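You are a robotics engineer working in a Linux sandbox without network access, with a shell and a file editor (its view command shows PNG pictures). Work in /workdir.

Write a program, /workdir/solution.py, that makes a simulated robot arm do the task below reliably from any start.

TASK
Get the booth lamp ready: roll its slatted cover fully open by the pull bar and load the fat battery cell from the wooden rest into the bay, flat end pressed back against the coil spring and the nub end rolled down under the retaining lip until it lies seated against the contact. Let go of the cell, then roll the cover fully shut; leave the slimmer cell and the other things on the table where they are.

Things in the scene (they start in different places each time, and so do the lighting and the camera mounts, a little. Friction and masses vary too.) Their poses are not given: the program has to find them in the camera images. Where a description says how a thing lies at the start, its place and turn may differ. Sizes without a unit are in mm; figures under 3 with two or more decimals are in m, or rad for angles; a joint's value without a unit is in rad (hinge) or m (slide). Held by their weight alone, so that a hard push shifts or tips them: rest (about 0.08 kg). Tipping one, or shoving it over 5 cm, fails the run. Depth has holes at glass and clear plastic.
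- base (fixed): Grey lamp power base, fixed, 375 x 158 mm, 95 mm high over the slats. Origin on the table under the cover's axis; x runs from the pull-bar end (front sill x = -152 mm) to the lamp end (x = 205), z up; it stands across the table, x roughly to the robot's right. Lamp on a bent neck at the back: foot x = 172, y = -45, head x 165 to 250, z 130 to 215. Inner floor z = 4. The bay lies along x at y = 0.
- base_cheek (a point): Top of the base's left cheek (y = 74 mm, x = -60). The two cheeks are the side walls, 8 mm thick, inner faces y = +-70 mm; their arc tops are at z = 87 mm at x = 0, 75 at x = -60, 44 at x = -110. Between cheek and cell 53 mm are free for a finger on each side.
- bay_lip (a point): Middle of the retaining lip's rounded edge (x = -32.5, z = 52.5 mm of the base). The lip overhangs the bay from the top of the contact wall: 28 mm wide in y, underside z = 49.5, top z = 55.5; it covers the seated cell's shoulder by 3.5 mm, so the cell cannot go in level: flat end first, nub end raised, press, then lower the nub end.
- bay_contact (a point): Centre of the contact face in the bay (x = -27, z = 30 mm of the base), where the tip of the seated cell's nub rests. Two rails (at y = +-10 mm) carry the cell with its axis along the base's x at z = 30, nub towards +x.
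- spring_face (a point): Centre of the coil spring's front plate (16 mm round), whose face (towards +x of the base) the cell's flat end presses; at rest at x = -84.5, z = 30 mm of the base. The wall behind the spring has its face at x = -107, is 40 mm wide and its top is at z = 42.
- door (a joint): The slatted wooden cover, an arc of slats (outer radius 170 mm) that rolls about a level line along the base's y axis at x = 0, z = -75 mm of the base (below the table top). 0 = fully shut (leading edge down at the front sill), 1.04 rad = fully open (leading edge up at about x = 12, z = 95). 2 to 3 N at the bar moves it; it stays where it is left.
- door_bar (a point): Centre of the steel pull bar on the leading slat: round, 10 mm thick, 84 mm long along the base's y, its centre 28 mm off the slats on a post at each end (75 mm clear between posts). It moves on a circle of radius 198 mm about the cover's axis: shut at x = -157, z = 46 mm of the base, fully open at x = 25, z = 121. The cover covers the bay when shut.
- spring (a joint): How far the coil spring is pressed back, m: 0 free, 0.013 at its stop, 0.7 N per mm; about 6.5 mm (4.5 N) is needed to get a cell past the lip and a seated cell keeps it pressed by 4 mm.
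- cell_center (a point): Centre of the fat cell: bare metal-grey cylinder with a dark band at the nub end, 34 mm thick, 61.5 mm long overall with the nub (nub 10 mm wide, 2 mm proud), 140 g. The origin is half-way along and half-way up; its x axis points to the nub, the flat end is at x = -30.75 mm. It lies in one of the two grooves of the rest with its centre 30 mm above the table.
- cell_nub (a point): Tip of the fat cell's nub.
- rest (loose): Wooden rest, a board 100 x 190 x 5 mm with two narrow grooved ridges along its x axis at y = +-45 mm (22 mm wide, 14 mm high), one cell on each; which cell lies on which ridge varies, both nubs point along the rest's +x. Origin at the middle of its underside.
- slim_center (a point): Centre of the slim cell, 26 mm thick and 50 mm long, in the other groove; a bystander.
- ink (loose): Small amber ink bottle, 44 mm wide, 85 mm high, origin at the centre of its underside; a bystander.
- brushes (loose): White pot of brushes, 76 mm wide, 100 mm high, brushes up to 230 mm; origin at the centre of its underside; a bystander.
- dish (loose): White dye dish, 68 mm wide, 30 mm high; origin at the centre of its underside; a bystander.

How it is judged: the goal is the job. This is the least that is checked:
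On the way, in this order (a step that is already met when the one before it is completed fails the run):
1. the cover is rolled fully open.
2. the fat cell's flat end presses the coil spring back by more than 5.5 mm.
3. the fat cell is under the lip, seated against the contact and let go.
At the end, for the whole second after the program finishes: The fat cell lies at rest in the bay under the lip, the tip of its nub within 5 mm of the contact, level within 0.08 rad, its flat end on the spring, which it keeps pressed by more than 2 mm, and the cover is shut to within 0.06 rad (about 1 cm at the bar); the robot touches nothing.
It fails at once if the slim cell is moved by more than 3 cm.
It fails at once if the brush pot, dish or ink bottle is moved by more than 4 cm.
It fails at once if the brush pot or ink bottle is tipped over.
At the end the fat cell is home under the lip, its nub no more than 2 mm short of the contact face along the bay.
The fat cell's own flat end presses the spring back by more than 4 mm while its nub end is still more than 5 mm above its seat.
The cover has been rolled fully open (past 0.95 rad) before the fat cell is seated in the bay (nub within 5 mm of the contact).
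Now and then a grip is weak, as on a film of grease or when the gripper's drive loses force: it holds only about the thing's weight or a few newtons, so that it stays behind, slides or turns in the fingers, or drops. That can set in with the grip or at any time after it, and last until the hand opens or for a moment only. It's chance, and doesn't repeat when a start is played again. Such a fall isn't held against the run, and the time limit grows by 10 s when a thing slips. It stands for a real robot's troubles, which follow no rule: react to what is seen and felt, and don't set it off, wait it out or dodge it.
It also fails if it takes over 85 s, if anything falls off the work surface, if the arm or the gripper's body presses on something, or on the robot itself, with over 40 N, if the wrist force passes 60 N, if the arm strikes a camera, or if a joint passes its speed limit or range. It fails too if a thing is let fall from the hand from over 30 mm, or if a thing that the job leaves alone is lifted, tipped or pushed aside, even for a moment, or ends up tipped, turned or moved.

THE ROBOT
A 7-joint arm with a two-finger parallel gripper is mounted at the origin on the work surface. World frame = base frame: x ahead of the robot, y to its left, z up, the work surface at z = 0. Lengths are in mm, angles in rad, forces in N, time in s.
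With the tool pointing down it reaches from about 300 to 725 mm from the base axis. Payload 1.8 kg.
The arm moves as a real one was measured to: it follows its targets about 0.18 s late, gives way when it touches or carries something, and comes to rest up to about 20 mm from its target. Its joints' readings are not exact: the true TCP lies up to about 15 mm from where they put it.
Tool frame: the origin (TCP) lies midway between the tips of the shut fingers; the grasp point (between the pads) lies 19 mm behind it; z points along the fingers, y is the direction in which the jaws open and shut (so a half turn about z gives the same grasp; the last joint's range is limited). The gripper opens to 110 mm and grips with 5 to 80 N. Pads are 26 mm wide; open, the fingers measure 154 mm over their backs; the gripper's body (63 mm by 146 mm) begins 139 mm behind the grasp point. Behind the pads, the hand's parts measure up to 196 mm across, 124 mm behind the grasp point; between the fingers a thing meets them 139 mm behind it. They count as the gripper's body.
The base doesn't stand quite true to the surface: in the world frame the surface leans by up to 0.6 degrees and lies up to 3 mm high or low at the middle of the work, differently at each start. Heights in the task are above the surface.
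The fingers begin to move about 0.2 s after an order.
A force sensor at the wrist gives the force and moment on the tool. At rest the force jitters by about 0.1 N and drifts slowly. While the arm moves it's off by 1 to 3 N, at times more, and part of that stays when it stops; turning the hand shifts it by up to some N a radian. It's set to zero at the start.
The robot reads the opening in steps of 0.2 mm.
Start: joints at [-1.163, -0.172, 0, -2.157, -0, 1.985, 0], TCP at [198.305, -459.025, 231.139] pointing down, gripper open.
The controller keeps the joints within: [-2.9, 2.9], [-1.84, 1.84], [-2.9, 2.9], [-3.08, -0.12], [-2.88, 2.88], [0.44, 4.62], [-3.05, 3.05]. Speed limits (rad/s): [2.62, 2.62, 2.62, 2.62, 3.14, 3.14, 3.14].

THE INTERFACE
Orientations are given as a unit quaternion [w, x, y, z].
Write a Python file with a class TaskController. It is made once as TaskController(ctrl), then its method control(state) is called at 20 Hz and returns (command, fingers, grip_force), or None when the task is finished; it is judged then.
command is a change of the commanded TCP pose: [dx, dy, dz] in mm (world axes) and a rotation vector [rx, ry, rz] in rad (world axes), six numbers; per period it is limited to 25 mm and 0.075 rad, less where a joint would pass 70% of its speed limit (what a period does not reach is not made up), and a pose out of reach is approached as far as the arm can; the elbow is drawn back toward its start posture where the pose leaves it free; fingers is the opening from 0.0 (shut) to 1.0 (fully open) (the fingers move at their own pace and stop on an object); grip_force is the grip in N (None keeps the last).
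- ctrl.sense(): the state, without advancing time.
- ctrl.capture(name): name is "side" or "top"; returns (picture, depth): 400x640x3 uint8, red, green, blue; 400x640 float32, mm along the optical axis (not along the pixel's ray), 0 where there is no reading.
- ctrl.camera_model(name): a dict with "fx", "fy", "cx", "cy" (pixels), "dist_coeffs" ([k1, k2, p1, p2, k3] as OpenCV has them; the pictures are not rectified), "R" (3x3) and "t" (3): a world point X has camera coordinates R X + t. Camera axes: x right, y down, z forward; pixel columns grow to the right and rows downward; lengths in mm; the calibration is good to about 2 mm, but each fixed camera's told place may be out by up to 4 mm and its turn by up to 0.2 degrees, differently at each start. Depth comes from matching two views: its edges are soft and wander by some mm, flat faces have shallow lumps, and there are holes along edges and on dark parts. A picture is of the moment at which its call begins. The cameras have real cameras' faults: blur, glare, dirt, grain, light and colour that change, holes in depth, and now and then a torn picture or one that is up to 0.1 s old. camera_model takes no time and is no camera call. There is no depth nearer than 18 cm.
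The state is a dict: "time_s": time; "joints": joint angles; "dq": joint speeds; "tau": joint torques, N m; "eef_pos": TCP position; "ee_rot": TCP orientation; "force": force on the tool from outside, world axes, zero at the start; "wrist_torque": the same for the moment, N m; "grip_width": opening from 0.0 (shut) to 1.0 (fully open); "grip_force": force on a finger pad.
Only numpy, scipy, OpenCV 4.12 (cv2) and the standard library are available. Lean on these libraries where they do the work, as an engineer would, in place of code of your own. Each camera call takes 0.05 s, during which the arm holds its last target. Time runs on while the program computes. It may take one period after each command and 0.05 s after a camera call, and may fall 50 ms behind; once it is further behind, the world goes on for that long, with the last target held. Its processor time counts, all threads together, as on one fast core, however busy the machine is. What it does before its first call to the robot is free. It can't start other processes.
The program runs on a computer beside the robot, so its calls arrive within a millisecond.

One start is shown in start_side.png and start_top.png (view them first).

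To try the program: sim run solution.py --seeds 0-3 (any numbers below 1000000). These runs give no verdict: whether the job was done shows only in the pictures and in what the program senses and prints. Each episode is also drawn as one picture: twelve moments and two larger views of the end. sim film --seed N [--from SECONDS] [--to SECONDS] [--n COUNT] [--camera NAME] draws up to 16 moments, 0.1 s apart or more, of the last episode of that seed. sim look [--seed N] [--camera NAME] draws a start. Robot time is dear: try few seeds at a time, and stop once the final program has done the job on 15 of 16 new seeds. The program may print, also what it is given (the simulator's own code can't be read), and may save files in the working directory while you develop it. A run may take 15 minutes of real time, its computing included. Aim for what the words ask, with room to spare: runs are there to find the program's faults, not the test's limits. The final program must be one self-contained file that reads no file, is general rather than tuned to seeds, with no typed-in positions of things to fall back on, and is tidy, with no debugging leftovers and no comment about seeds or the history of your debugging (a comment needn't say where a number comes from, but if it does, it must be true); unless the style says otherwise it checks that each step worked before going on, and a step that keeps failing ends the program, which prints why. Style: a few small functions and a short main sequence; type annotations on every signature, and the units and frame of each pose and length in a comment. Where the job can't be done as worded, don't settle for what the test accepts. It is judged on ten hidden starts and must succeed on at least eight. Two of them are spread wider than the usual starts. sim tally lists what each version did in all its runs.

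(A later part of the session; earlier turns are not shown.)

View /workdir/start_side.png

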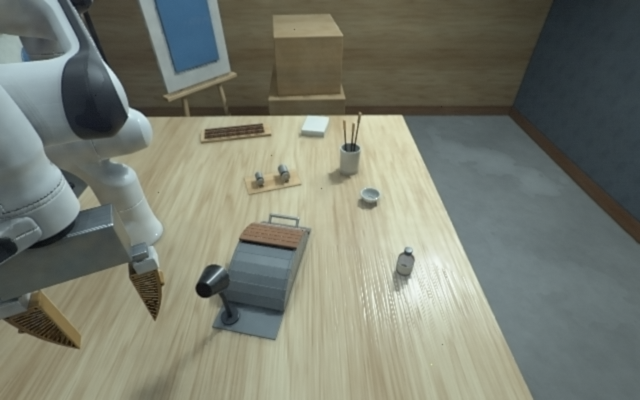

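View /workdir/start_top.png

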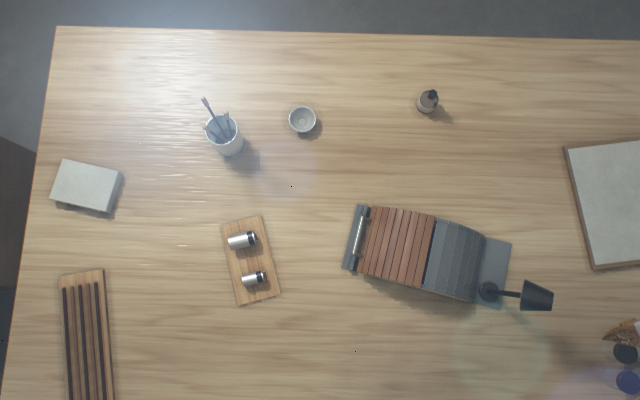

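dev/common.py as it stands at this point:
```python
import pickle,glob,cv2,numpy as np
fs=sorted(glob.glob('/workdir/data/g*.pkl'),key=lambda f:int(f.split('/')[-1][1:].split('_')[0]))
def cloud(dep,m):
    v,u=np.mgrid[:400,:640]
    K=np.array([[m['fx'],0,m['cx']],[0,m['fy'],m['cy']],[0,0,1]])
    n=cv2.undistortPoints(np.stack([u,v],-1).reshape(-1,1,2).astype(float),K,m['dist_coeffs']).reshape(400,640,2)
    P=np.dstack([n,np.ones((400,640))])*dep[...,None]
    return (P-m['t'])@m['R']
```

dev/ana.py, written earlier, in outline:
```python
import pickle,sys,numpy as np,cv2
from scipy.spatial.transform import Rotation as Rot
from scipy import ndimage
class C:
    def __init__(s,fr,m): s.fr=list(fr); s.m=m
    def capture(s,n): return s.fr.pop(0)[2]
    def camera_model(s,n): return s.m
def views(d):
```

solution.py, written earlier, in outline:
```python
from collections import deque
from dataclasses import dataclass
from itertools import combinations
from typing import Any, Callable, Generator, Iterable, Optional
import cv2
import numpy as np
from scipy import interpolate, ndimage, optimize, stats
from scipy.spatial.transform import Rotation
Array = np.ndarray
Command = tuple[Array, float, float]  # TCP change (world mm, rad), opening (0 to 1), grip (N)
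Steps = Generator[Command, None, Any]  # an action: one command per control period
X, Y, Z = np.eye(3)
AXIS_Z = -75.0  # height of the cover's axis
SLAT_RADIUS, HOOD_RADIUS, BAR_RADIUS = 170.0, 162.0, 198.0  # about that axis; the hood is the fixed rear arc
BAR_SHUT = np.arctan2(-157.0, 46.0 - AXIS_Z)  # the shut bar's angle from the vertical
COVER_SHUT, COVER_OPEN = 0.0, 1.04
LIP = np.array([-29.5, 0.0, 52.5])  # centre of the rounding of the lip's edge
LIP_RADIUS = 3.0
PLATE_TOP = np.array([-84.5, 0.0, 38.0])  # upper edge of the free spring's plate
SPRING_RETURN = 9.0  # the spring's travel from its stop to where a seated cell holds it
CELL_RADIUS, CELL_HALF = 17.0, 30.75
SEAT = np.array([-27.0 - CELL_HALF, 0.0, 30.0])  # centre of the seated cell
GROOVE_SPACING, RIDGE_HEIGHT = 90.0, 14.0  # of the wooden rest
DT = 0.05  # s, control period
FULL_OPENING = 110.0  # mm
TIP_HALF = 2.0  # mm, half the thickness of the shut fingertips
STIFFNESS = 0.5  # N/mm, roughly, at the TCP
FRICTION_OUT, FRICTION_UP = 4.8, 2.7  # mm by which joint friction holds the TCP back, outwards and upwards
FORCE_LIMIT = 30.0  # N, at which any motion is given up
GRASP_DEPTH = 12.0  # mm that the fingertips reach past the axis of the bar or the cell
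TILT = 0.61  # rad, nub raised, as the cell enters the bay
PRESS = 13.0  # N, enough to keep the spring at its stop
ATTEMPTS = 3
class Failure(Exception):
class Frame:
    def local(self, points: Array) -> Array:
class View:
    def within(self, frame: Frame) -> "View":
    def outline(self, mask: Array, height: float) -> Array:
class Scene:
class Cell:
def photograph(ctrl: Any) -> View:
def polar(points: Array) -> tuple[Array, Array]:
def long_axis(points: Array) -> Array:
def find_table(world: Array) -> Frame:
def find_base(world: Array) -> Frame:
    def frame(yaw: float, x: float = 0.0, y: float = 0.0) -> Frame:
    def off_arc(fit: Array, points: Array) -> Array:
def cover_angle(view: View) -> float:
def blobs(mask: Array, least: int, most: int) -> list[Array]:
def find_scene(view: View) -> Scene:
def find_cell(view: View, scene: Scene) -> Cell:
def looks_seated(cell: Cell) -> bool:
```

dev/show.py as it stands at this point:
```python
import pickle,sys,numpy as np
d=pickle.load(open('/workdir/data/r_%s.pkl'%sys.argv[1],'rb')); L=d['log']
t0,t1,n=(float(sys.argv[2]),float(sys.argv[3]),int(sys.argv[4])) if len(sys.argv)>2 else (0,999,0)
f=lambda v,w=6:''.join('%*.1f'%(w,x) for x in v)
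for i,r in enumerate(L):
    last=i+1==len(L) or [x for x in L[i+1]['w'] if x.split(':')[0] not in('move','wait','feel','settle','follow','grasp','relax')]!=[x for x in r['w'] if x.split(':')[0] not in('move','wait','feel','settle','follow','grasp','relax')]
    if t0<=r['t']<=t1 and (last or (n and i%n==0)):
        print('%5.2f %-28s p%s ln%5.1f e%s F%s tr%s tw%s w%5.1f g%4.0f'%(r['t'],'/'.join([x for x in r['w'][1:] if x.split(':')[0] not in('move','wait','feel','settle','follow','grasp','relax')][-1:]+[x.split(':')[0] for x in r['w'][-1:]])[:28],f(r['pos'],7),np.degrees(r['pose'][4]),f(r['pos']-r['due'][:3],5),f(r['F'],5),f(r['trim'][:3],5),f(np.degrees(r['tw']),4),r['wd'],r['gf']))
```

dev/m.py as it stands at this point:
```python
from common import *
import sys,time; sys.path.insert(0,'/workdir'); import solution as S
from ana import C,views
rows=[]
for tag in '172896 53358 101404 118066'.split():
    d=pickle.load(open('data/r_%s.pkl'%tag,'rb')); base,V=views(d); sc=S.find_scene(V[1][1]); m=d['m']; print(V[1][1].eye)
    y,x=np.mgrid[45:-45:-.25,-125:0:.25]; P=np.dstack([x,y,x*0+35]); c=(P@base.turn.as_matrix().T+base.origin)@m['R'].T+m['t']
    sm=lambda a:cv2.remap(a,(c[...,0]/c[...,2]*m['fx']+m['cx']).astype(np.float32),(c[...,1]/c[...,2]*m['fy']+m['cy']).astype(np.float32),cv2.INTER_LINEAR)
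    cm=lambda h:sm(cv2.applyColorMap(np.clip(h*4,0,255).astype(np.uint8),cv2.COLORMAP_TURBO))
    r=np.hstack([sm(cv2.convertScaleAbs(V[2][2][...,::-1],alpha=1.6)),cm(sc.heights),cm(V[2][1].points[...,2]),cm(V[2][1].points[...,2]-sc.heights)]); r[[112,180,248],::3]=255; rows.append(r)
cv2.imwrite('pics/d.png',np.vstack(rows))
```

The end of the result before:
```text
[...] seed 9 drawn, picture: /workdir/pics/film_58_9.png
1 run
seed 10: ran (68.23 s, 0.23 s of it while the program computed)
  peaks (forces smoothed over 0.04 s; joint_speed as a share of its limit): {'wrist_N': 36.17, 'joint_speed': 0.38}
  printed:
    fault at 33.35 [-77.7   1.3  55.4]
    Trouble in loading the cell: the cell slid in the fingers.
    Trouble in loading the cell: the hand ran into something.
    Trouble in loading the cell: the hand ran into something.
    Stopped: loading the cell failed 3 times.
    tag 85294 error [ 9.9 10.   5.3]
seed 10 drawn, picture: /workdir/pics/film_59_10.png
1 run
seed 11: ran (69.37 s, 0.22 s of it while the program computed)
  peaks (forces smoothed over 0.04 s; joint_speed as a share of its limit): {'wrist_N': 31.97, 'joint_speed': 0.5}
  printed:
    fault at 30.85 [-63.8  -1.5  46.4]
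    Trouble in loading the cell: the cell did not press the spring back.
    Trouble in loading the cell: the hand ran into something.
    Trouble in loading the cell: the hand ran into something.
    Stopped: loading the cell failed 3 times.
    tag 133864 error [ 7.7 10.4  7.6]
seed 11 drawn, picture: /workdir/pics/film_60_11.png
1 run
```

```bash
cd /workdir; cat > dev/rec.py <<'E'
from common import *
import sys; sys.path.insert(0,'/workdir'); import solution as S
from ana import C,views,px
np.set_printoptions(precision=2,suppress=True,linewidth=200)
rows=[]
for tag in sys.argv[1:]:
    d=pickle.load(open('data/r_%s.pkl'%tag,'rb')); base,V=views(d); m=d['m']
    V=[v for v in V if S.cover_angle(v[1])>.9]; sc=S.find_scene(V[0][1]); row=[]
    for t,v,im in V[1:4]:
        try: c=S.find_cell(v,sc)
        except S.Failure as e: print(e); continue
        print(tag,t,c); u=px(d,base,c.centre); cr=lambda a:cv2.resize(cv2.getRectSubPix(a,(70,70),u),None,fx=4.5,fy=4.5,interpolation=cv2.INTER_CUBIC)
        im=cr(im[...,::-1].copy()); im=cv2.convertScaleAbs(im,alpha=120/np.median(im)); cv2.putText(im,'%s %.0f'%(tag,t),(5,20),0,.7,(0,0,255),2)
        row+=[im,cr(cv2.applyColorMap(np.clip(v.points[...,2]*2.7,0,255).astype(np.uint8),cv2.COLORMAP_TURBO))]
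    rows.append(np.hstack(row+[row[0]*0]*(6-len(row))))
cv2.imwrite('pics/d.png',np.vstack(rows))
E
python3 dev/rec.py 104602 60767 85294 133864; python3 dev/show.py 85294 33 52 4 | cut -c1-150
```

View /workdir/pics/d.png

```text
104602 47.0 Cell(centre=array([-59.29,  -0.79,  30.06]), heading=array([ 0.99, -0.11, -0.  ]), pitch=-0.0)
60767 36.4083 Cell(centre=array([-240.39,    0.35,   15.62]), heading=array([ 1.  ,  0.05, -0.  ]), pitch=-0.0)
60767 55.1583 Cell(centre=array([-58.81,   0.13,  28.73]), heading=array([ 1.  , -0.02, -0.  ]), pitch=-0.0)
85294 37.4 Cell(centre=array([-127.2 ,   -5.13,   52.97]), heading=array([ 0.94,  0.35, -0.  ]), pitch=np.float64(0.34770203284339846))
85294 54.25 Cell(centre=array([-65.84,   4.67,  59.7 ]), heading=array([-0.37, -0.93, -0.  ]), pitch=-0.0)
85294 66.7 Cell(centre=array([-74.57, -33.54,  25.38]), heading=array([-0.57, -0.82, -0.  ]), pitch=np.float64(-0.2624808641924748))
133864 35.85 Cell(centre=array([-125.92,    2.78,   56.21]), heading=array([ 0.9 ,  0.43, -0.  ]), pitch=np.float64(0.38331515832406166))
133864 52.35 Cell(centre=array([-65.25,   3.37,  60.17]), heading=array([-0.66, -0.75, -0.  ]), pitch=-0.0)
133864 67.8 Cell(centre=array([-59.16,   3.62,  60.55]), heading=array([-0.81, -0.59,  0.  ]), pitch=0.0)
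33.10 roll_under_lip:518/follow    p  -78.0    1.3   56.0 ln-32.6 e -0.4  0.9  4.9 F 12.4  0.6  8.3 tr-42.0  2.0 -6.9 tw-0.0 3.1 0.2 w 28.9 g  50
33.30 roll_under_lip:518/follow    p  -77.8    1.4   55.7 ln-29.4 e  0.0  1.0  5.4 F 12.3 -0.6 10.2 tr-44.8  0.9 -9.3 tw-0.0 4.7 0.3 w 28.9 g  50
33.35 roll_under_lip:518/follow    p  -77.7    1.3   55.4 ln-28.5 e  0.2  1.0  5.3 F 12.5 -1.6 12.2 tr-45.2  0.3 -9.4 tw-0.0 5.2 0.5 w 28.9 g  50
33.50 load_cell:541/relax          p  -93.2    2.8   45.8 ln-28.5 e-12.1  1.2 -6.9 F  3.0 -1.0  8.7 tr-36.5 -1.3  1.9 tw-0.6 5.5 1.2 w 32.4 g   5
33.55 load_cell:541/relax          p  -97.3    3.3   45.8 ln-28.5 e-16.1  1.6 -7.0 F  3.9 -1.2  4.5 tr-32.3 -2.1  5.1 tw-0.8 4.6 1.2 w 32.6 g   6
33.70 load_cell:542/follow         p  -97.6    2.7   50.4 ln-28.5 e  0.9  0.0  3.1 F  1.8  0.3  0.7 tr-32.5 -2.0  4.4 tw-0.9 2.4 1.2 w 32.9 g   2
33.90 load_cell:542/follow         p -114.7    1.8   47.4 ln-28.5 e-16.2 -0.9  3.1 F -0.7  0.5  2.1 tr-27.5 -2.3  1.1 tw-1.2 0.4 0.5 w 33.1 g   2
34.10 let_go:401/relax             p -118.4    1.6   43.1 ln-28.5 e -0.5  0.7 -2.1 F  2.8  0.5  2.5 tr-28.7 -2.8  8.6 tw-1.2 0.0 0.1 w 33.1 g   3
34.30 let_go:403/follow            p -138.7   -1.5   45.8 ln-28.5 e-16.7 -2.9  2.4 F -1.5 -0.4  1.1 tr-22.8 -1.8  7.7 tw-1.1-0.9-0.7 w 33.1 g   3
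34.50 let_go:403/follow            p -134.0    0.1   45.4 ln-28.5 e-12.0 -1.3  2.0 F  0.3  0.3  1.9 tr-11.1  0.5  5.6 tw-1.1-0.8-0.2 w 52.5 g   0
34.60 let_go:403/follow            p -126.6    2.0   44.7 ln-28.5 e -4.6  0.6  1.3 F  1.2  0.7  1.2 tr -8.9  0.4  4.9 tw-1.1-0.6 0.5 w 53.8 g   0
34.70 let_go:404/follow            p -125.1    2.1   44.1 ln-28.5 e -3.2  0.7  0.7 F  0.5  0.7  0.9 tr -7.7  0.1  4.6 tw-1.1-0.6 0.7 w 54.0 g   0
34.90 let_go:404/follow            p -127.5    2.1   44.6 ln-28.5 e -3.7  0.7 -2.3 F  0.4  0.0  0.7 tr -6.6  0.0  4.8 tw-1.1-0.6 0.5 w 54.0 g   0
35.10 let_go:404/follow            p -131.2    4.7   59.4 ln-28.5 e  0.7  3.3 -2.3 F  2.2  1.0  0.5 tr -6.4 -0.8  5.8 tw-1.3-0.2 0.7 w 54.0 g   0
35.30 look:608/follow              p -144.3    3.6   78.5 ln-28.4 e -5.9  2.2  4.6 F -1.2 -0.4  2.1 tr -5.4 -1.9  5.0 tw-1.7-0.3 0.3 w 54.0 g   0
35.50 look:608/follow              p -141.7    2.8   83.2 ln-27.8 e -2.5  1.6 -3.8 F -0.2  0.9 -0.3 tr -4.7 -2.4  4.9 tw-1.5-0.0 0.4 w 54.0 g   0
35.70 look:608/follow              p -137.4   -0.1  112.9 ln-25.7 e -3.2  1.1 -2.5 F -0.6 -0.0  0.9 tr -4.6 -2.4  5.3 tw-1.2 0.6 0.5 w 54.0 g   0
35.90 look:608/follow              p -123.8   -1.5  157.3 ln-22.1 e -7.0  7.7  5.4 F -1.0  1.2  1.8 tr -4.2 -2.8  5.1 tw-1.4 0.5 0.2 w 54.0 g   0
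36.10 look:608/follow              p  -84.8  -17.2  188.6 ln-17.7 e  1.4  5.9  3.9 F -0.1  1.6  2.1 tr -4.0 -3.3  4.8 tw-0.3 0.7-0.3 w 54.0 g   0
36.30 look:608/follow              p  -46.7  -37.1  216.4 ln-13.1 e  0.4  3.8  7.1 F -0.2  0.6  2.5 tr -4.1 -3.6  4.4 tw 0.3 0.6-0.5 w 54.0 g   0
36.50 look:608/follow              p    1.4  -59.1  230.9 ln -8.6 e  5.8  1.2  4.7 F  0.6 -0.7  0.1 tr -4.3 -3.7  4.0 tw 0.9 0.8-0.4 w 54.0 g   0
36.70 look:608/follow              p   41.5  -80.3  241.0 ln -4.8 e  4.1 -1.0  3.7 F  0.6  1.1  1.8 tr -4.7 -3.7  3.8 tw 1.1 0.5-0.4 w 54.0 g   0
36.90 look:608/follow              p   79.6  -98.0  247.0 ln -1.8 e  5.1 -1.8  3.1 F  0.9 -0.5  1.0 tr -5.1 -3.6  3.4 tw 0.9 0.3-0.4 w 54.0 g   0
37.10 look:608/follow              p  106.9 -111.6  249.0 ln -0.2 e  3.3 -2.1  1.3 F  1.6  0.8  1.2 tr -5.8 -3.2  3.2 tw 0.6 0.1-0.1 w 54.0 g   0
37.20 look:608/follow              p  115.9 -115.0  250.3 ln  0.0 e  1.8 -0.7  1.5 F  1.0  0.7  0.7 tr -6.0 -3.1  3.0 tw 0.3 0.1 0.0 w 54.0 g   0
37.30 look:609/follow              p  123.5 -117.9  250.6 ln  0.0 e  2.2 -0.4  1.2 F  1.0 -0.9  2.0 tr -6.3 -3.0  2.6 tw 0.2 0.2 0.3 w 54.0 g   0
37.75 pick_cell:473/follow         p  123.1 -120.9  249.6 ln -0.5 e -3.2 -1.0 -0.2 F -0.3  0.5  0.9 tr -5.9 -2.2  2.6 tw 0.2-0.1 0.4 w 54.0 g   0
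37.95 pick_cell:473/follow         p  122.5 -120.4  249.9 ln -1.8 e  1.0 -2.6  1.9 F  1.2 -0.3  1.3 tr -5.5 -1.4  2.3 tw 0.2-0.1 0.9 w 59.7 g   0
38.15 pick_cell:473/follow         p  103.5 -112.4  245.2 ln -3.7 e -2.1 -1.2  2.6 F  1.7 -0.2  3.1 tr -5.4 -1.2  1.9 tw-0.2-0.1 1.1 w 60.0 g   0
38.35 pick_cell:473/follow         p   78.0 -102.5  235.0 ln -6.1 e -2.2 -1.9  0.9 F  0.7  0.3  1.6 tr -5.1 -1.0  1.8 tw-0.2-0.4 1.1 w 60.0 g   0
38.55 pick_cell:473/follow         p   41.6  -88.3  224.9 ln -8.7 e -6.2 -1.2  1.6 F  0.4  0.6  2.7 tr -4.8 -0.9  1.6 tw-0.3-1.2 1.3 w 60.0 g   0
38.75 pick_cell:473/follow         p    5.9  -75.0  209.5 ln-11.5 e -5.1 -3.3 -1.4 F -0.3 -0.6  0.1 tr -4.3 -0.7  1.6 tw-0.3-1.3 1.2 w 60.0 g   0
38.95 pick_cell:473/follow         p  -31.9  -61.7  195.6 ln-14.1 e -4.3 -6.1 -1.4 F -1.0 -1.3  1.5 tr -4.0 -0.2  1.8 tw-0.3-1.2 1.2 w 60.0 g   0
39.15 pick_cell:473/follow         p  -69.3  -44.4  179.5 ln-16.3 e -4.3 -4.5 -0.0 F  0.5  1.3  2.1 tr -3.6  0.2  1.8 tw-0.5-1.1 1.1 w 60.0 g   0
39.35 pick_cell:473/follow         p -100.2  -32.3  154.9 ln-17.9 e -2.4 -6.1 -2.8 F -0.4  0.6  0.4 tr -3.3  0.7  2.0 tw-0.2-0.9 1.1 w 60.0 g   0
39.55 pick_cell:473/follow         p -125.6  -20.3  129.9 ln-18.6 e -3.4 -4.3 -1.1 F  0.8  0.5  1.9 tr -3.0  1.2  2.1 tw-0.2-0.8 1.2 w 60.0 g   0
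39.75 pick_cell:473/follow         p -136.3  -16.1   98.0 ln-18.7 e -1.7 -5.2 -6.0 F -0.4  1.1 -0.7 tr -2.6  2.0  2.8 tw 0.1-0.8 1.1 w 60.0 g   0
39.95 pick_cell:474/follow         p -138.5  -14.7   84.0 ln-18.7 e -0.8 -5.1 -5.5 F -0.2  0.0 -0.1 tr -2.2  4.5  5.3 tw 0.6-0.8 1.3 w 60.0 g   0
40.00 pick_cell:474/follow         p -139.0  -13.4   84.3 ln-18.7 e -1.1 -3.9 -3.9 F -0.2  0.4  0.8 tr -2.0  5.1  6.0 tw 0.5-0.8 1.3 w 60.0 g   0
40.15 pick_cell:476/follow         p -139.4  -10.7   86.3 ln-18.7 e -1.2 -1.3 -0.2 F  0.1  0.3  0.0 tr -1.3  6.0  6.5 tw 0.2-0.9 1.3 w 60.0 g   0
40.35 pick_cell:476/follow         p -137.8   -9.4   85.1 ln-18.7 e -0.7 -0.5  2.8 F -0.4 -0.1  0.1 tr -1.0  6.5  6.0 tw 0.2-0.7 1.3 w 60.0 g   0
40.55 pick_cell:476/follow         p -134.4   -5.0   73.6 ln-18.7 e -1.3  2.3  3.2 F -0.6  0.4  0.1 tr -0.6  6.1  4.7 tw 0.1-0.7 0.9 w 60.0 g   0
40.75 pick_cell:476/follow         p -127.2   -4.7   53.7 ln-18.7 e  0.8  0.7 -1.6 F  0.3 -0.0 -0.4 tr -0.6  5.3  4.7 tw 0.5-0.6 0.6 w 60.0 g   0
40.80 pick_cell:476/follow         p -126.0   -4.6   50.4 ln-18.7 e  0.9  0.4 -1.6 F  0.2 -0.4 -0.5 tr -0.7  5.3  4.9 tw 0.6-0.6 0.6 w 60.0 g   0
40.95 pick_cell:478/follow         p -124.6   -3.4   44.8 ln-18.7 e -0.1  0.7 -0.2 F -0.1 -0.1 -0.7 tr -0.7  5.1  5.1 tw 0.6-0.5 0.5 w 60.0 g   0
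41.15 pick_cell:478/follow         p -124.0   -2.8   42.8 ln-18.7 e -0.4  1.0  0.5 F  0.2 -0.1 -0.3 tr -0.5  4.0  4.9 tw 0.6-0.5 0.4 w 60.0 g   0
41.30 pick_cell:478/follow         p -124.1   -3.0   42.5 ln-18.7 e -0.7  0.7  0.6 F -0.1 -0.1 -0.2 tr -0.1  3.4  4.5 tw 0.6-0.4 0.3 w 60.0 g   0
41.35 pick_cell:482/follow         p -124.2   -3.1   42.3 ln-18.7 e -0.8  0.6  0.5 F  0.0  0.0  0.0 tr  0.1  3.3  4.4 tw 0.5-0.4 0.3 w 60.0 g   0
41.55 pick_cell:482/follow         p -123.7   -3.4   41.7 ln-18.7 e -0.3  0.3 -0.0 F -0.1 -0.1 -0.1 tr  0.6  3.0  4.3 tw 0.5-0.4 0.2 w 60.0 g   0
41.75 pick_cell:482/follow         p -123.3   -3.0   41.7 ln-18.7 e  0.1  0.7  0.0 F -0.0 -0.1  0.8 tr  0.6  2.6  4.3 tw 0.4-0.3 0.2 w 30.4 g  47
41.80 pick_cell:482/follow         p -123.3   -3.0   41.8 ln-18.7 e  0.0  0.7  0.1 F  0.0  0.1  0.6 tr  0.6  2.5  4.3 tw 0.4-0.3 0.2 w 30.4 g  47
41.95 press_spring:495/follow      p -123.3   -3.1   41.8 ln-18.7 e  0.0  0.7  0.1 F -0.0  0.2  0.3 tr  0.6  2.1  4.3 tw 0.4-0.2 0.2 w 30.4 g  47
42.15 press_spring:495/follow      p -124.0   -2.3   43.6 ln-18.7 e -0.6  1.4 -4.4 F -0.4 -0.0 -2.0 tr  0.6  1.9  4.7 tw 0.2-0.3 0.1 w 30.4 g  47
42.35 press_spring:495/follow      p -122.8   -0.5   64.8 ln-19.4 e  0.6  3.2 -6.3 F  0.4 -0.1 -3.1 tr  0.7  1.5  5.3 tw-0.5-0.1 0.1 w 30.4 g  47
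42.55 press_spring:495/follow      p -118.0   -1.9  108.3 ln-24.5 e  1.8  1.6  2.8 F  0.2 -0.3  0.6 tr  0.5  1.2  5.5 tw-1.0 0.2-0.1 w 30.4 g  47
42.75 press_spring:495/follow      p -102.2   -7.8  127.8 ln-30.0 e -1.4 -5.2  4.0 F -0.8 -0.6 -0.3 tr  0.6  1.7  4.5 tw-0.4-1.0-1.2 w 30.4 g  47
42.95 press_spring:495/follow      p  -73.8   -5.9  126.6 ln-33.9 e  3.5 -4.5 -0.4 F -0.0 -1.2 -0.9 tr  0.3  2.6  4.3 tw 0.1-1.3-1.1 w 30.4 g  47
43.15 press_spring:495/follow      p  -60.0   -2.7  108.2 ln-34.9 e -1.3 -2.2 -0.8 F -1.1  1.1 -0.2 tr  0.2  3.0  4.3 tw 0.1-1.5-1.0 w 30.4 g  47
43.35 press_spring:495/follow      p  -49.1   -7.2   75.5 ln-35.0 e  2.2 -7.1 -6.7 F  0.5 -0.5 -2.5 tr  0.1  4.2  5.2 tw 1.1-0.8-0.6 w 30.4 g  47
43.55 press_spring:496/follow      p  -49.3   -2.5   62.7 ln-35.0 e  0.4 -2.5 -5.0 F -0.4  0.6 -1.7 tr -0.6  5.7  7.6 tw 1.3-0.7-0.5 w 30.4 g  47
43.75 press_spring:496/follow      p  -50.3   -1.9   62.9 ln-35.0 e -0.9 -1.9 -1.8 F -0.1  0.1 -1.0 tr  0.0  8.1 10.4 tw 1.1-0.7-0.5 w 30.4 g  47
43.80 press_spring:496/follow      p  -50.0   -1.7   63.0 ln-35.0 e -0.6 -1.7 -1.4 F -0.4 -0.1 -1.0 tr  0.1  8.5 10.8 tw 1.1-0.7-0.5 w 30.4 g  47
43.95 press_spring:498/follow      p  -48.8   -0.3   63.9 ln-35.0 e  0.5 -0.3 -0.2 F -0.1 -0.2  0.2 tr  0.1  9.0 11.2 tw 1.0-0.6-0.4 w 30.4 g  47
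44.15 press_spring:498/follow      p  -48.4    0.7   64.3 ln-35.0 e -0.8  0.7  2.7 F -0.1 -0.3  0.4 tr  0.2  8.7  9.3 tw 0.8-0.6-0.4 w 30.4 g  47
44.35 press_spring:498/follow      p  -46.1    2.9   60.7 ln-35.0 e -1.0  2.9  2.7 F  0.5 -0.2  0.6 tr  1.1  7.3  7.1 tw 0.6-0.6-0.3 w 30.4 g  47
44.55 press_spring:498/follow      p  -42.9    1.4   53.5 ln-35.0 e -0.5  1.4 -0.6 F -0.8 -0.0  0.1 tr  1.2  5.4  6.8 tw 0.6-0.6-0.2 w 30.4 g  47
44.65 press_spring:498/follow      p  -43.1    0.8   52.6 ln-35.0 e -2.1  0.8  0.5 F -1.0 -0.0  0.8 tr  2.3  5.1  6.8 tw 0.6-0.6-0.3 w 30.4 g  47
44.75 press_spring:499/follow      p  -43.0    1.3   51.6 ln-35.0 e -0.1  0.3 -0.6 F -2.7 -0.4  1.8 tr  2.3  5.0  6.9 tw 0.5-0.7-0.3 w 30.4 g  47
44.90 press_spring:499/follow      p  -43.9    1.8   50.8 ln-35.0 e -0.8  1.0 -2.1 F  0.1 -0.5  0.2 tr  2.6  4.3  8.3 tw 0.3-0.8-0.4 w 30.4 g  47
44.95 press_spring:501/follow      p  -44.1    1.9   51.0 ln-35.0 e -0.8  1.2 -2.6 F  0.0 -0.4  0.1 tr  2.7  4.0  8.9 tw 0.3-0.8-0.5 w 30.4 g  47
45.15 press_spring:501/follow      p  -45.5    2.9   53.4 ln-35.0 e -0.7  2.8 -1.9 F  0.2 -0.1  0.5 tr  3.3  2.2 10.7 tw 0.1-0.9-0.6 w 30.4 g  47
45.35 press_spring:501/follow      p  -49.0    2.5   53.8 ln-35.0 e -0.8  2.4  0.4 F  0.2 -0.5  0.9 tr  3.8 -0.4 10.9 tw-0.1-0.9-0.7 w 30.4 g  47
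45.55 press_spring:501/follow      p  -52.6    0.4   52.8 ln-35.0 e -0.6  0.4  2.0 F  0.0 -0.2  0.6 tr  4.3 -1.3  9.8 tw-0.3-0.8-0.7 w 30.4 g  47
45.75 press_spring:501/follow      p  -54.7   -1.5   49.8 ln-35.0 e  1.2 -1.5  1.7 F  0.7 -0.6  0.4 tr  3.9 -0.8  8.3 tw-0.2-0.6-0.7 w 30.4 g  47
45.80 press_spring:501/follow      p  -55.2   -2.2   48.6 ln-35.0 e  1.7 -2.2  1.3 F -0.1 -0.1  2.5 tr  3.6 -0.5  8.1 tw-0.2-0.6-0.7 w 30.4 g  47
45.95 press_spring:502/follow      p  -57.0   -2.4   48.5 ln-35.0 e -1.1 -0.1  0.3 F  1.0  0.3  2.2 tr -2.0 -0.4  9.5 tw-0.3-0.4-0.8 w 30.4 g  47
46.15 press_spring:502/follow      p  -57.6   -3.0   48.7 ln-35.0 e -0.9 -0.6  0.5 F  1.7  0.1  0.5 tr-11.0 -0.1  9.5 tw-0.3-0.3-0.8 w 30.4 g  47
46.35 press_spring:502/follow      p  -61.1   -5.0   49.6 ln-35.0 e -3.5 -2.6  1.4 F  2.9 -0.1 -0.1 tr-15.9  1.3  8.8 tw-0.3 0.0-0.8 w 30.4 g  48
46.55 press_spring:502/follow      p  -63.9   -4.5   50.1 ln-35.0 e -3.4 -2.1  1.8 F  4.2 -0.7  0.3 tr-21.3  3.8  6.9 tw-0.1 0.7-0.7 w 30.4 g  48
46.75 press_spring:502/follow      p  -66.8   -3.0   48.9 ln-35.0 e -3.5 -0.6  0.7 F  6.0 -0.4  0.4 tr-26.5  4.5  6.2 tw 0.0 1.3-0.7 w 30.4 g  48
46.95 press_spring:502/follow      p  -69.9   -2.5   49.3 ln-35.0 e -3.7 -0.2  1.1 F  7.1 -0.3 -0.1 tr-31.6  4.5  5.6 tw 0.1 1.9-0.6 w 30.4 g  47
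47.15 press_spring:502/follow      p  -72.9   -2.4   49.8 ln-35.0 e -3.6 -0.0  1.5 F  8.3 -0.5  0.5 tr-35.2  4.4  4.2 tw 0.1 2.3-0.5 w 30.4 g  47
47.35 press_spring:502/follow      p  -74.4   -2.3   50.0 ln-35.0 e -2.2  0.1  1.8 F 10.1 -0.5  1.1 tr-38.8  4.2  2.7 tw 0.2 2.8-0.3 w 30.4 g  47
47.45 press_spring:502/follow      p  -74.7   -2.3   49.9 ln-35.0 e -1.3  0.1  1.7 F 10.8 -0.7  1.6 tr-40.6  4.0  2.0 tw 0.2 3.0-0.2 w 30.4 g  47
47.55 roll_under_lip:518/follow    p  -75.0   -2.3   49.8 ln-34.8 e -0.9  0.1  1.6 F 11.4 -0.4  1.7 tr-41.9  4.0  1.4 tw 0.3 3.2-0.2 w 30.4 g  47
47.75 roll_under_lip:518/follow    p  -75.3   -2.2   49.5 ln-33.8 e -0.5  0.1  1.4 F 12.7 -0.3  1.7 tr-43.5  3.8  0.6 tw 0.3 3.5-0.1 w 30.4 g  47
47.95 roll_under_lip:518/follow    p  -75.1   -2.6   49.2 ln-31.8 e  0.0 -0.5  1.8 F 12.6  0.2  2.0 tr-44.9  4.1 -0.4 tw 0.3 4.1 0.4 w 30.4 g  47
48.15 roll_under_lip:518/follow    p  -75.3   -2.5   47.2 ln-29.2 e -0.1 -1.1  1.2 F 12.9 -2.2  5.0 tr-44.1  4.6 -0.9 tw 0.2 4.9 1.4 w 30.4 g  48
48.35 roll_under_lip:518/follow    p  -75.4   -1.8   46.5 ln-26.1 e -0.1 -1.0  2.6 F 12.0 -3.4  8.0 tr-45.2  4.5 -0.6 tw 0.4 5.8 2.0 w 30.1 g  48
48.55 roll_under_lip:518/follow    p  -75.1   -1.3   46.1 ln-22.9 e  0.3 -1.1  4.9 F 11.9 -3.8 11.4 tr-48.4  4.2 -0.6 tw 0.7 5.9 2.0 w 30.1 g  48
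48.75 roll_under_lip:518/follow    p  -74.6   -1.1   45.6 ln-19.5 e  0.5 -1.1  7.6 F 12.6 -4.3 14.9 tr-49.6  3.8 -2.1 tw 0.8 5.9 1.7 w 30.1 g  49
48.95 roll_under_lip:518/follow    p  -73.8   -0.9   45.0 ln-16.0 e  0.8 -0.9 10.4 F 12.6 -5.2 21.1 tr-51.1  2.8 -4.3 tw 0.7 5.9 1.3 w 29.9 g  49
49.15 roll_under_lip:518/follow    p  -73.0   -0.7   44.4 ln-12.6 e  1.0 -0.7 13.4 F 13.6 -5.4 25.7 tr-52.5  1.0 -6.9 tw 0.6 5.7 0.9 w 29.9 g  49
49.20 roll_under_lip:518/follow    p  -72.7   -0.7   44.2 ln-11.8 e  1.2 -0.7 14.1 F 13.5 -4.9 25.9 tr-52.7  0.6 -7.8 tw 0.6 5.7 0.8 w 29.9 g  49
49.35 load_cell:541/relax          p  -72.3   -0.3   43.8 ln-11.8 e  0.4  0.2 -0.2 F 13.7 -4.6 25.0 tr-37.1 -6.2 22.6 tw 0.4 7.0 0.5 w 29.6 g  49
49.55 load_cell:541/relax          p  -68.8   -2.7   48.6 ln-11.8 e  3.9 -2.2  4.7 F 10.4  0.1 -0.4 tr-21.9 -5.2 23.6 tw 0.4 3.9 1.0 w 29.9 g  49
49.75 load_cell:541/relax          p  -66.8   -3.4   53.5 ln-11.8 e  5.9 -3.0  9.5 F  8.2 -1.3  2.9 tr-12.4 -3.4 18.5 tw-0.0 2.5 0.9 w 29.9 g  49
49.95 load_cell:541/relax          p  -63.8   -2.9   48.8 ln-11.8 e  8.9 -2.5  4.8 F  6.8 -0.8  1.0 tr -7.2 -1.7 15.9 tw-0.3 1.8 0.8 w 29.9 g  49
50.15 load_cell:541/relax          p  -63.1   -2.7   48.3 ln-11.8 e  9.6 -2.3  4.3 F  6.4 -0.9  0.8 tr -3.7 -1.0 12.8 tw-0.2 1.5 0.7 w 29.9 g  49
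50.35 load_cell:541/relax          p  -62.0   -2.0   47.0 ln-11.8 e 10.7 -1.6  3.0 F  6.1 -0.7  1.2 tr -2.2 -1.1 11.8 tw-0.2 1.2 0.6 w 29.9 g  49
50.55 load_cell:541/relax          p  -61.9   -1.7   46.3 ln-11.8 e 10.8 -1.3  2.3 F  5.6 -0.7  1.4 tr -1.7 -1.2 11.8 tw-0.3 1.0 0.5 w 29.9 g  49
50.70 load_cell:541/relax          p  -61.7   -1.7   46.1 ln-11.8 e 11.0 -1.2  2.2 F  5.7 -0.8  1.4 tr -1.6 -1.4 12.0 tw-0.3 0.9 0.5 w 29.9 g  49
50.75 load_cell:542/follow         p  -61.7   -1.7   46.1 ln-11.8 e  0.0  0.0  0.0 F  5.7 -0.6  1.2 tr -1.6 -1.4 12.0 tw-0.3 0.9 0.5 w 29.9 g  49
50.95 load_cell:542/follow         p  -56.7   -1.6   45.6 ln-11.8 e  5.0  0.1  0.7 F  3.0 -0.7  0.1 tr -2.8 -1.4 11.9 tw-0.2 0.6 0.3 w 29.9 g  49
51.10 load_cell:542/follow         p  -54.7   -0.6   44.8 ln-11.8 e  6.9  1.1  2.8 F  3.1 -0.3  2.3 tr -6.3 -1.8 10.7 tw-0.6-0.1 0.4 w 29.9 g  49
51.15 let_go:401/relax             p  -56.5   -0.3   44.6 ln-11.8 e  0.0  0.0  0.0 F  4.0  0.3  4.1 tr -4.4 -1.6 12.6 tw-0.6-0.2 0.2 w 29.9 g  49
51.25 let_go:401/relax             p  -58.7   -0.1   44.5 ln-11.8 e -2.3  0.2 -0.2 F  3.3  0.2  3.6 tr -1.1 -1.3 16.3 tw-0.8-0.3-0.0 w 29.9 g  49
51.35 let_go:403/follow            p  -55.4    0.4   45.4 ln-11.8 e  2.4  0.3  0.5 F  1.7 -0.6  0.0 tr -1.5 -1.3 16.2 tw-0.8-0.3 0.0 w 29.9 g  49
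51.55 let_go:403/follow            p  -53.8    1.9   48.9 ln-11.8 e  4.0  1.7  4.0 F  1.2  0.3  1.9 tr -5.3 -2.7 14.2 tw-1.0-0.7 0.1 w 38.8 g   0
51.75 let_go:403/follow            p  -61.2   -0.0   48.6 ln-11.8 e -3.4 -0.1  3.7 F -0.2 -0.4  1.9 tr -3.6 -3.2 10.6 tw-0.9-0.9-0.6 w 51.8 g   0
51.95 let_go:404/follow            p  -57.1   -0.9   47.6 ln-11.8 e  0.8 -1.0  2.4 F  0.6 -0.0  1.5 tr -3.1 -2.7  9.0 tw-0.7-0.9-0.1 w 51.8 g   0
```

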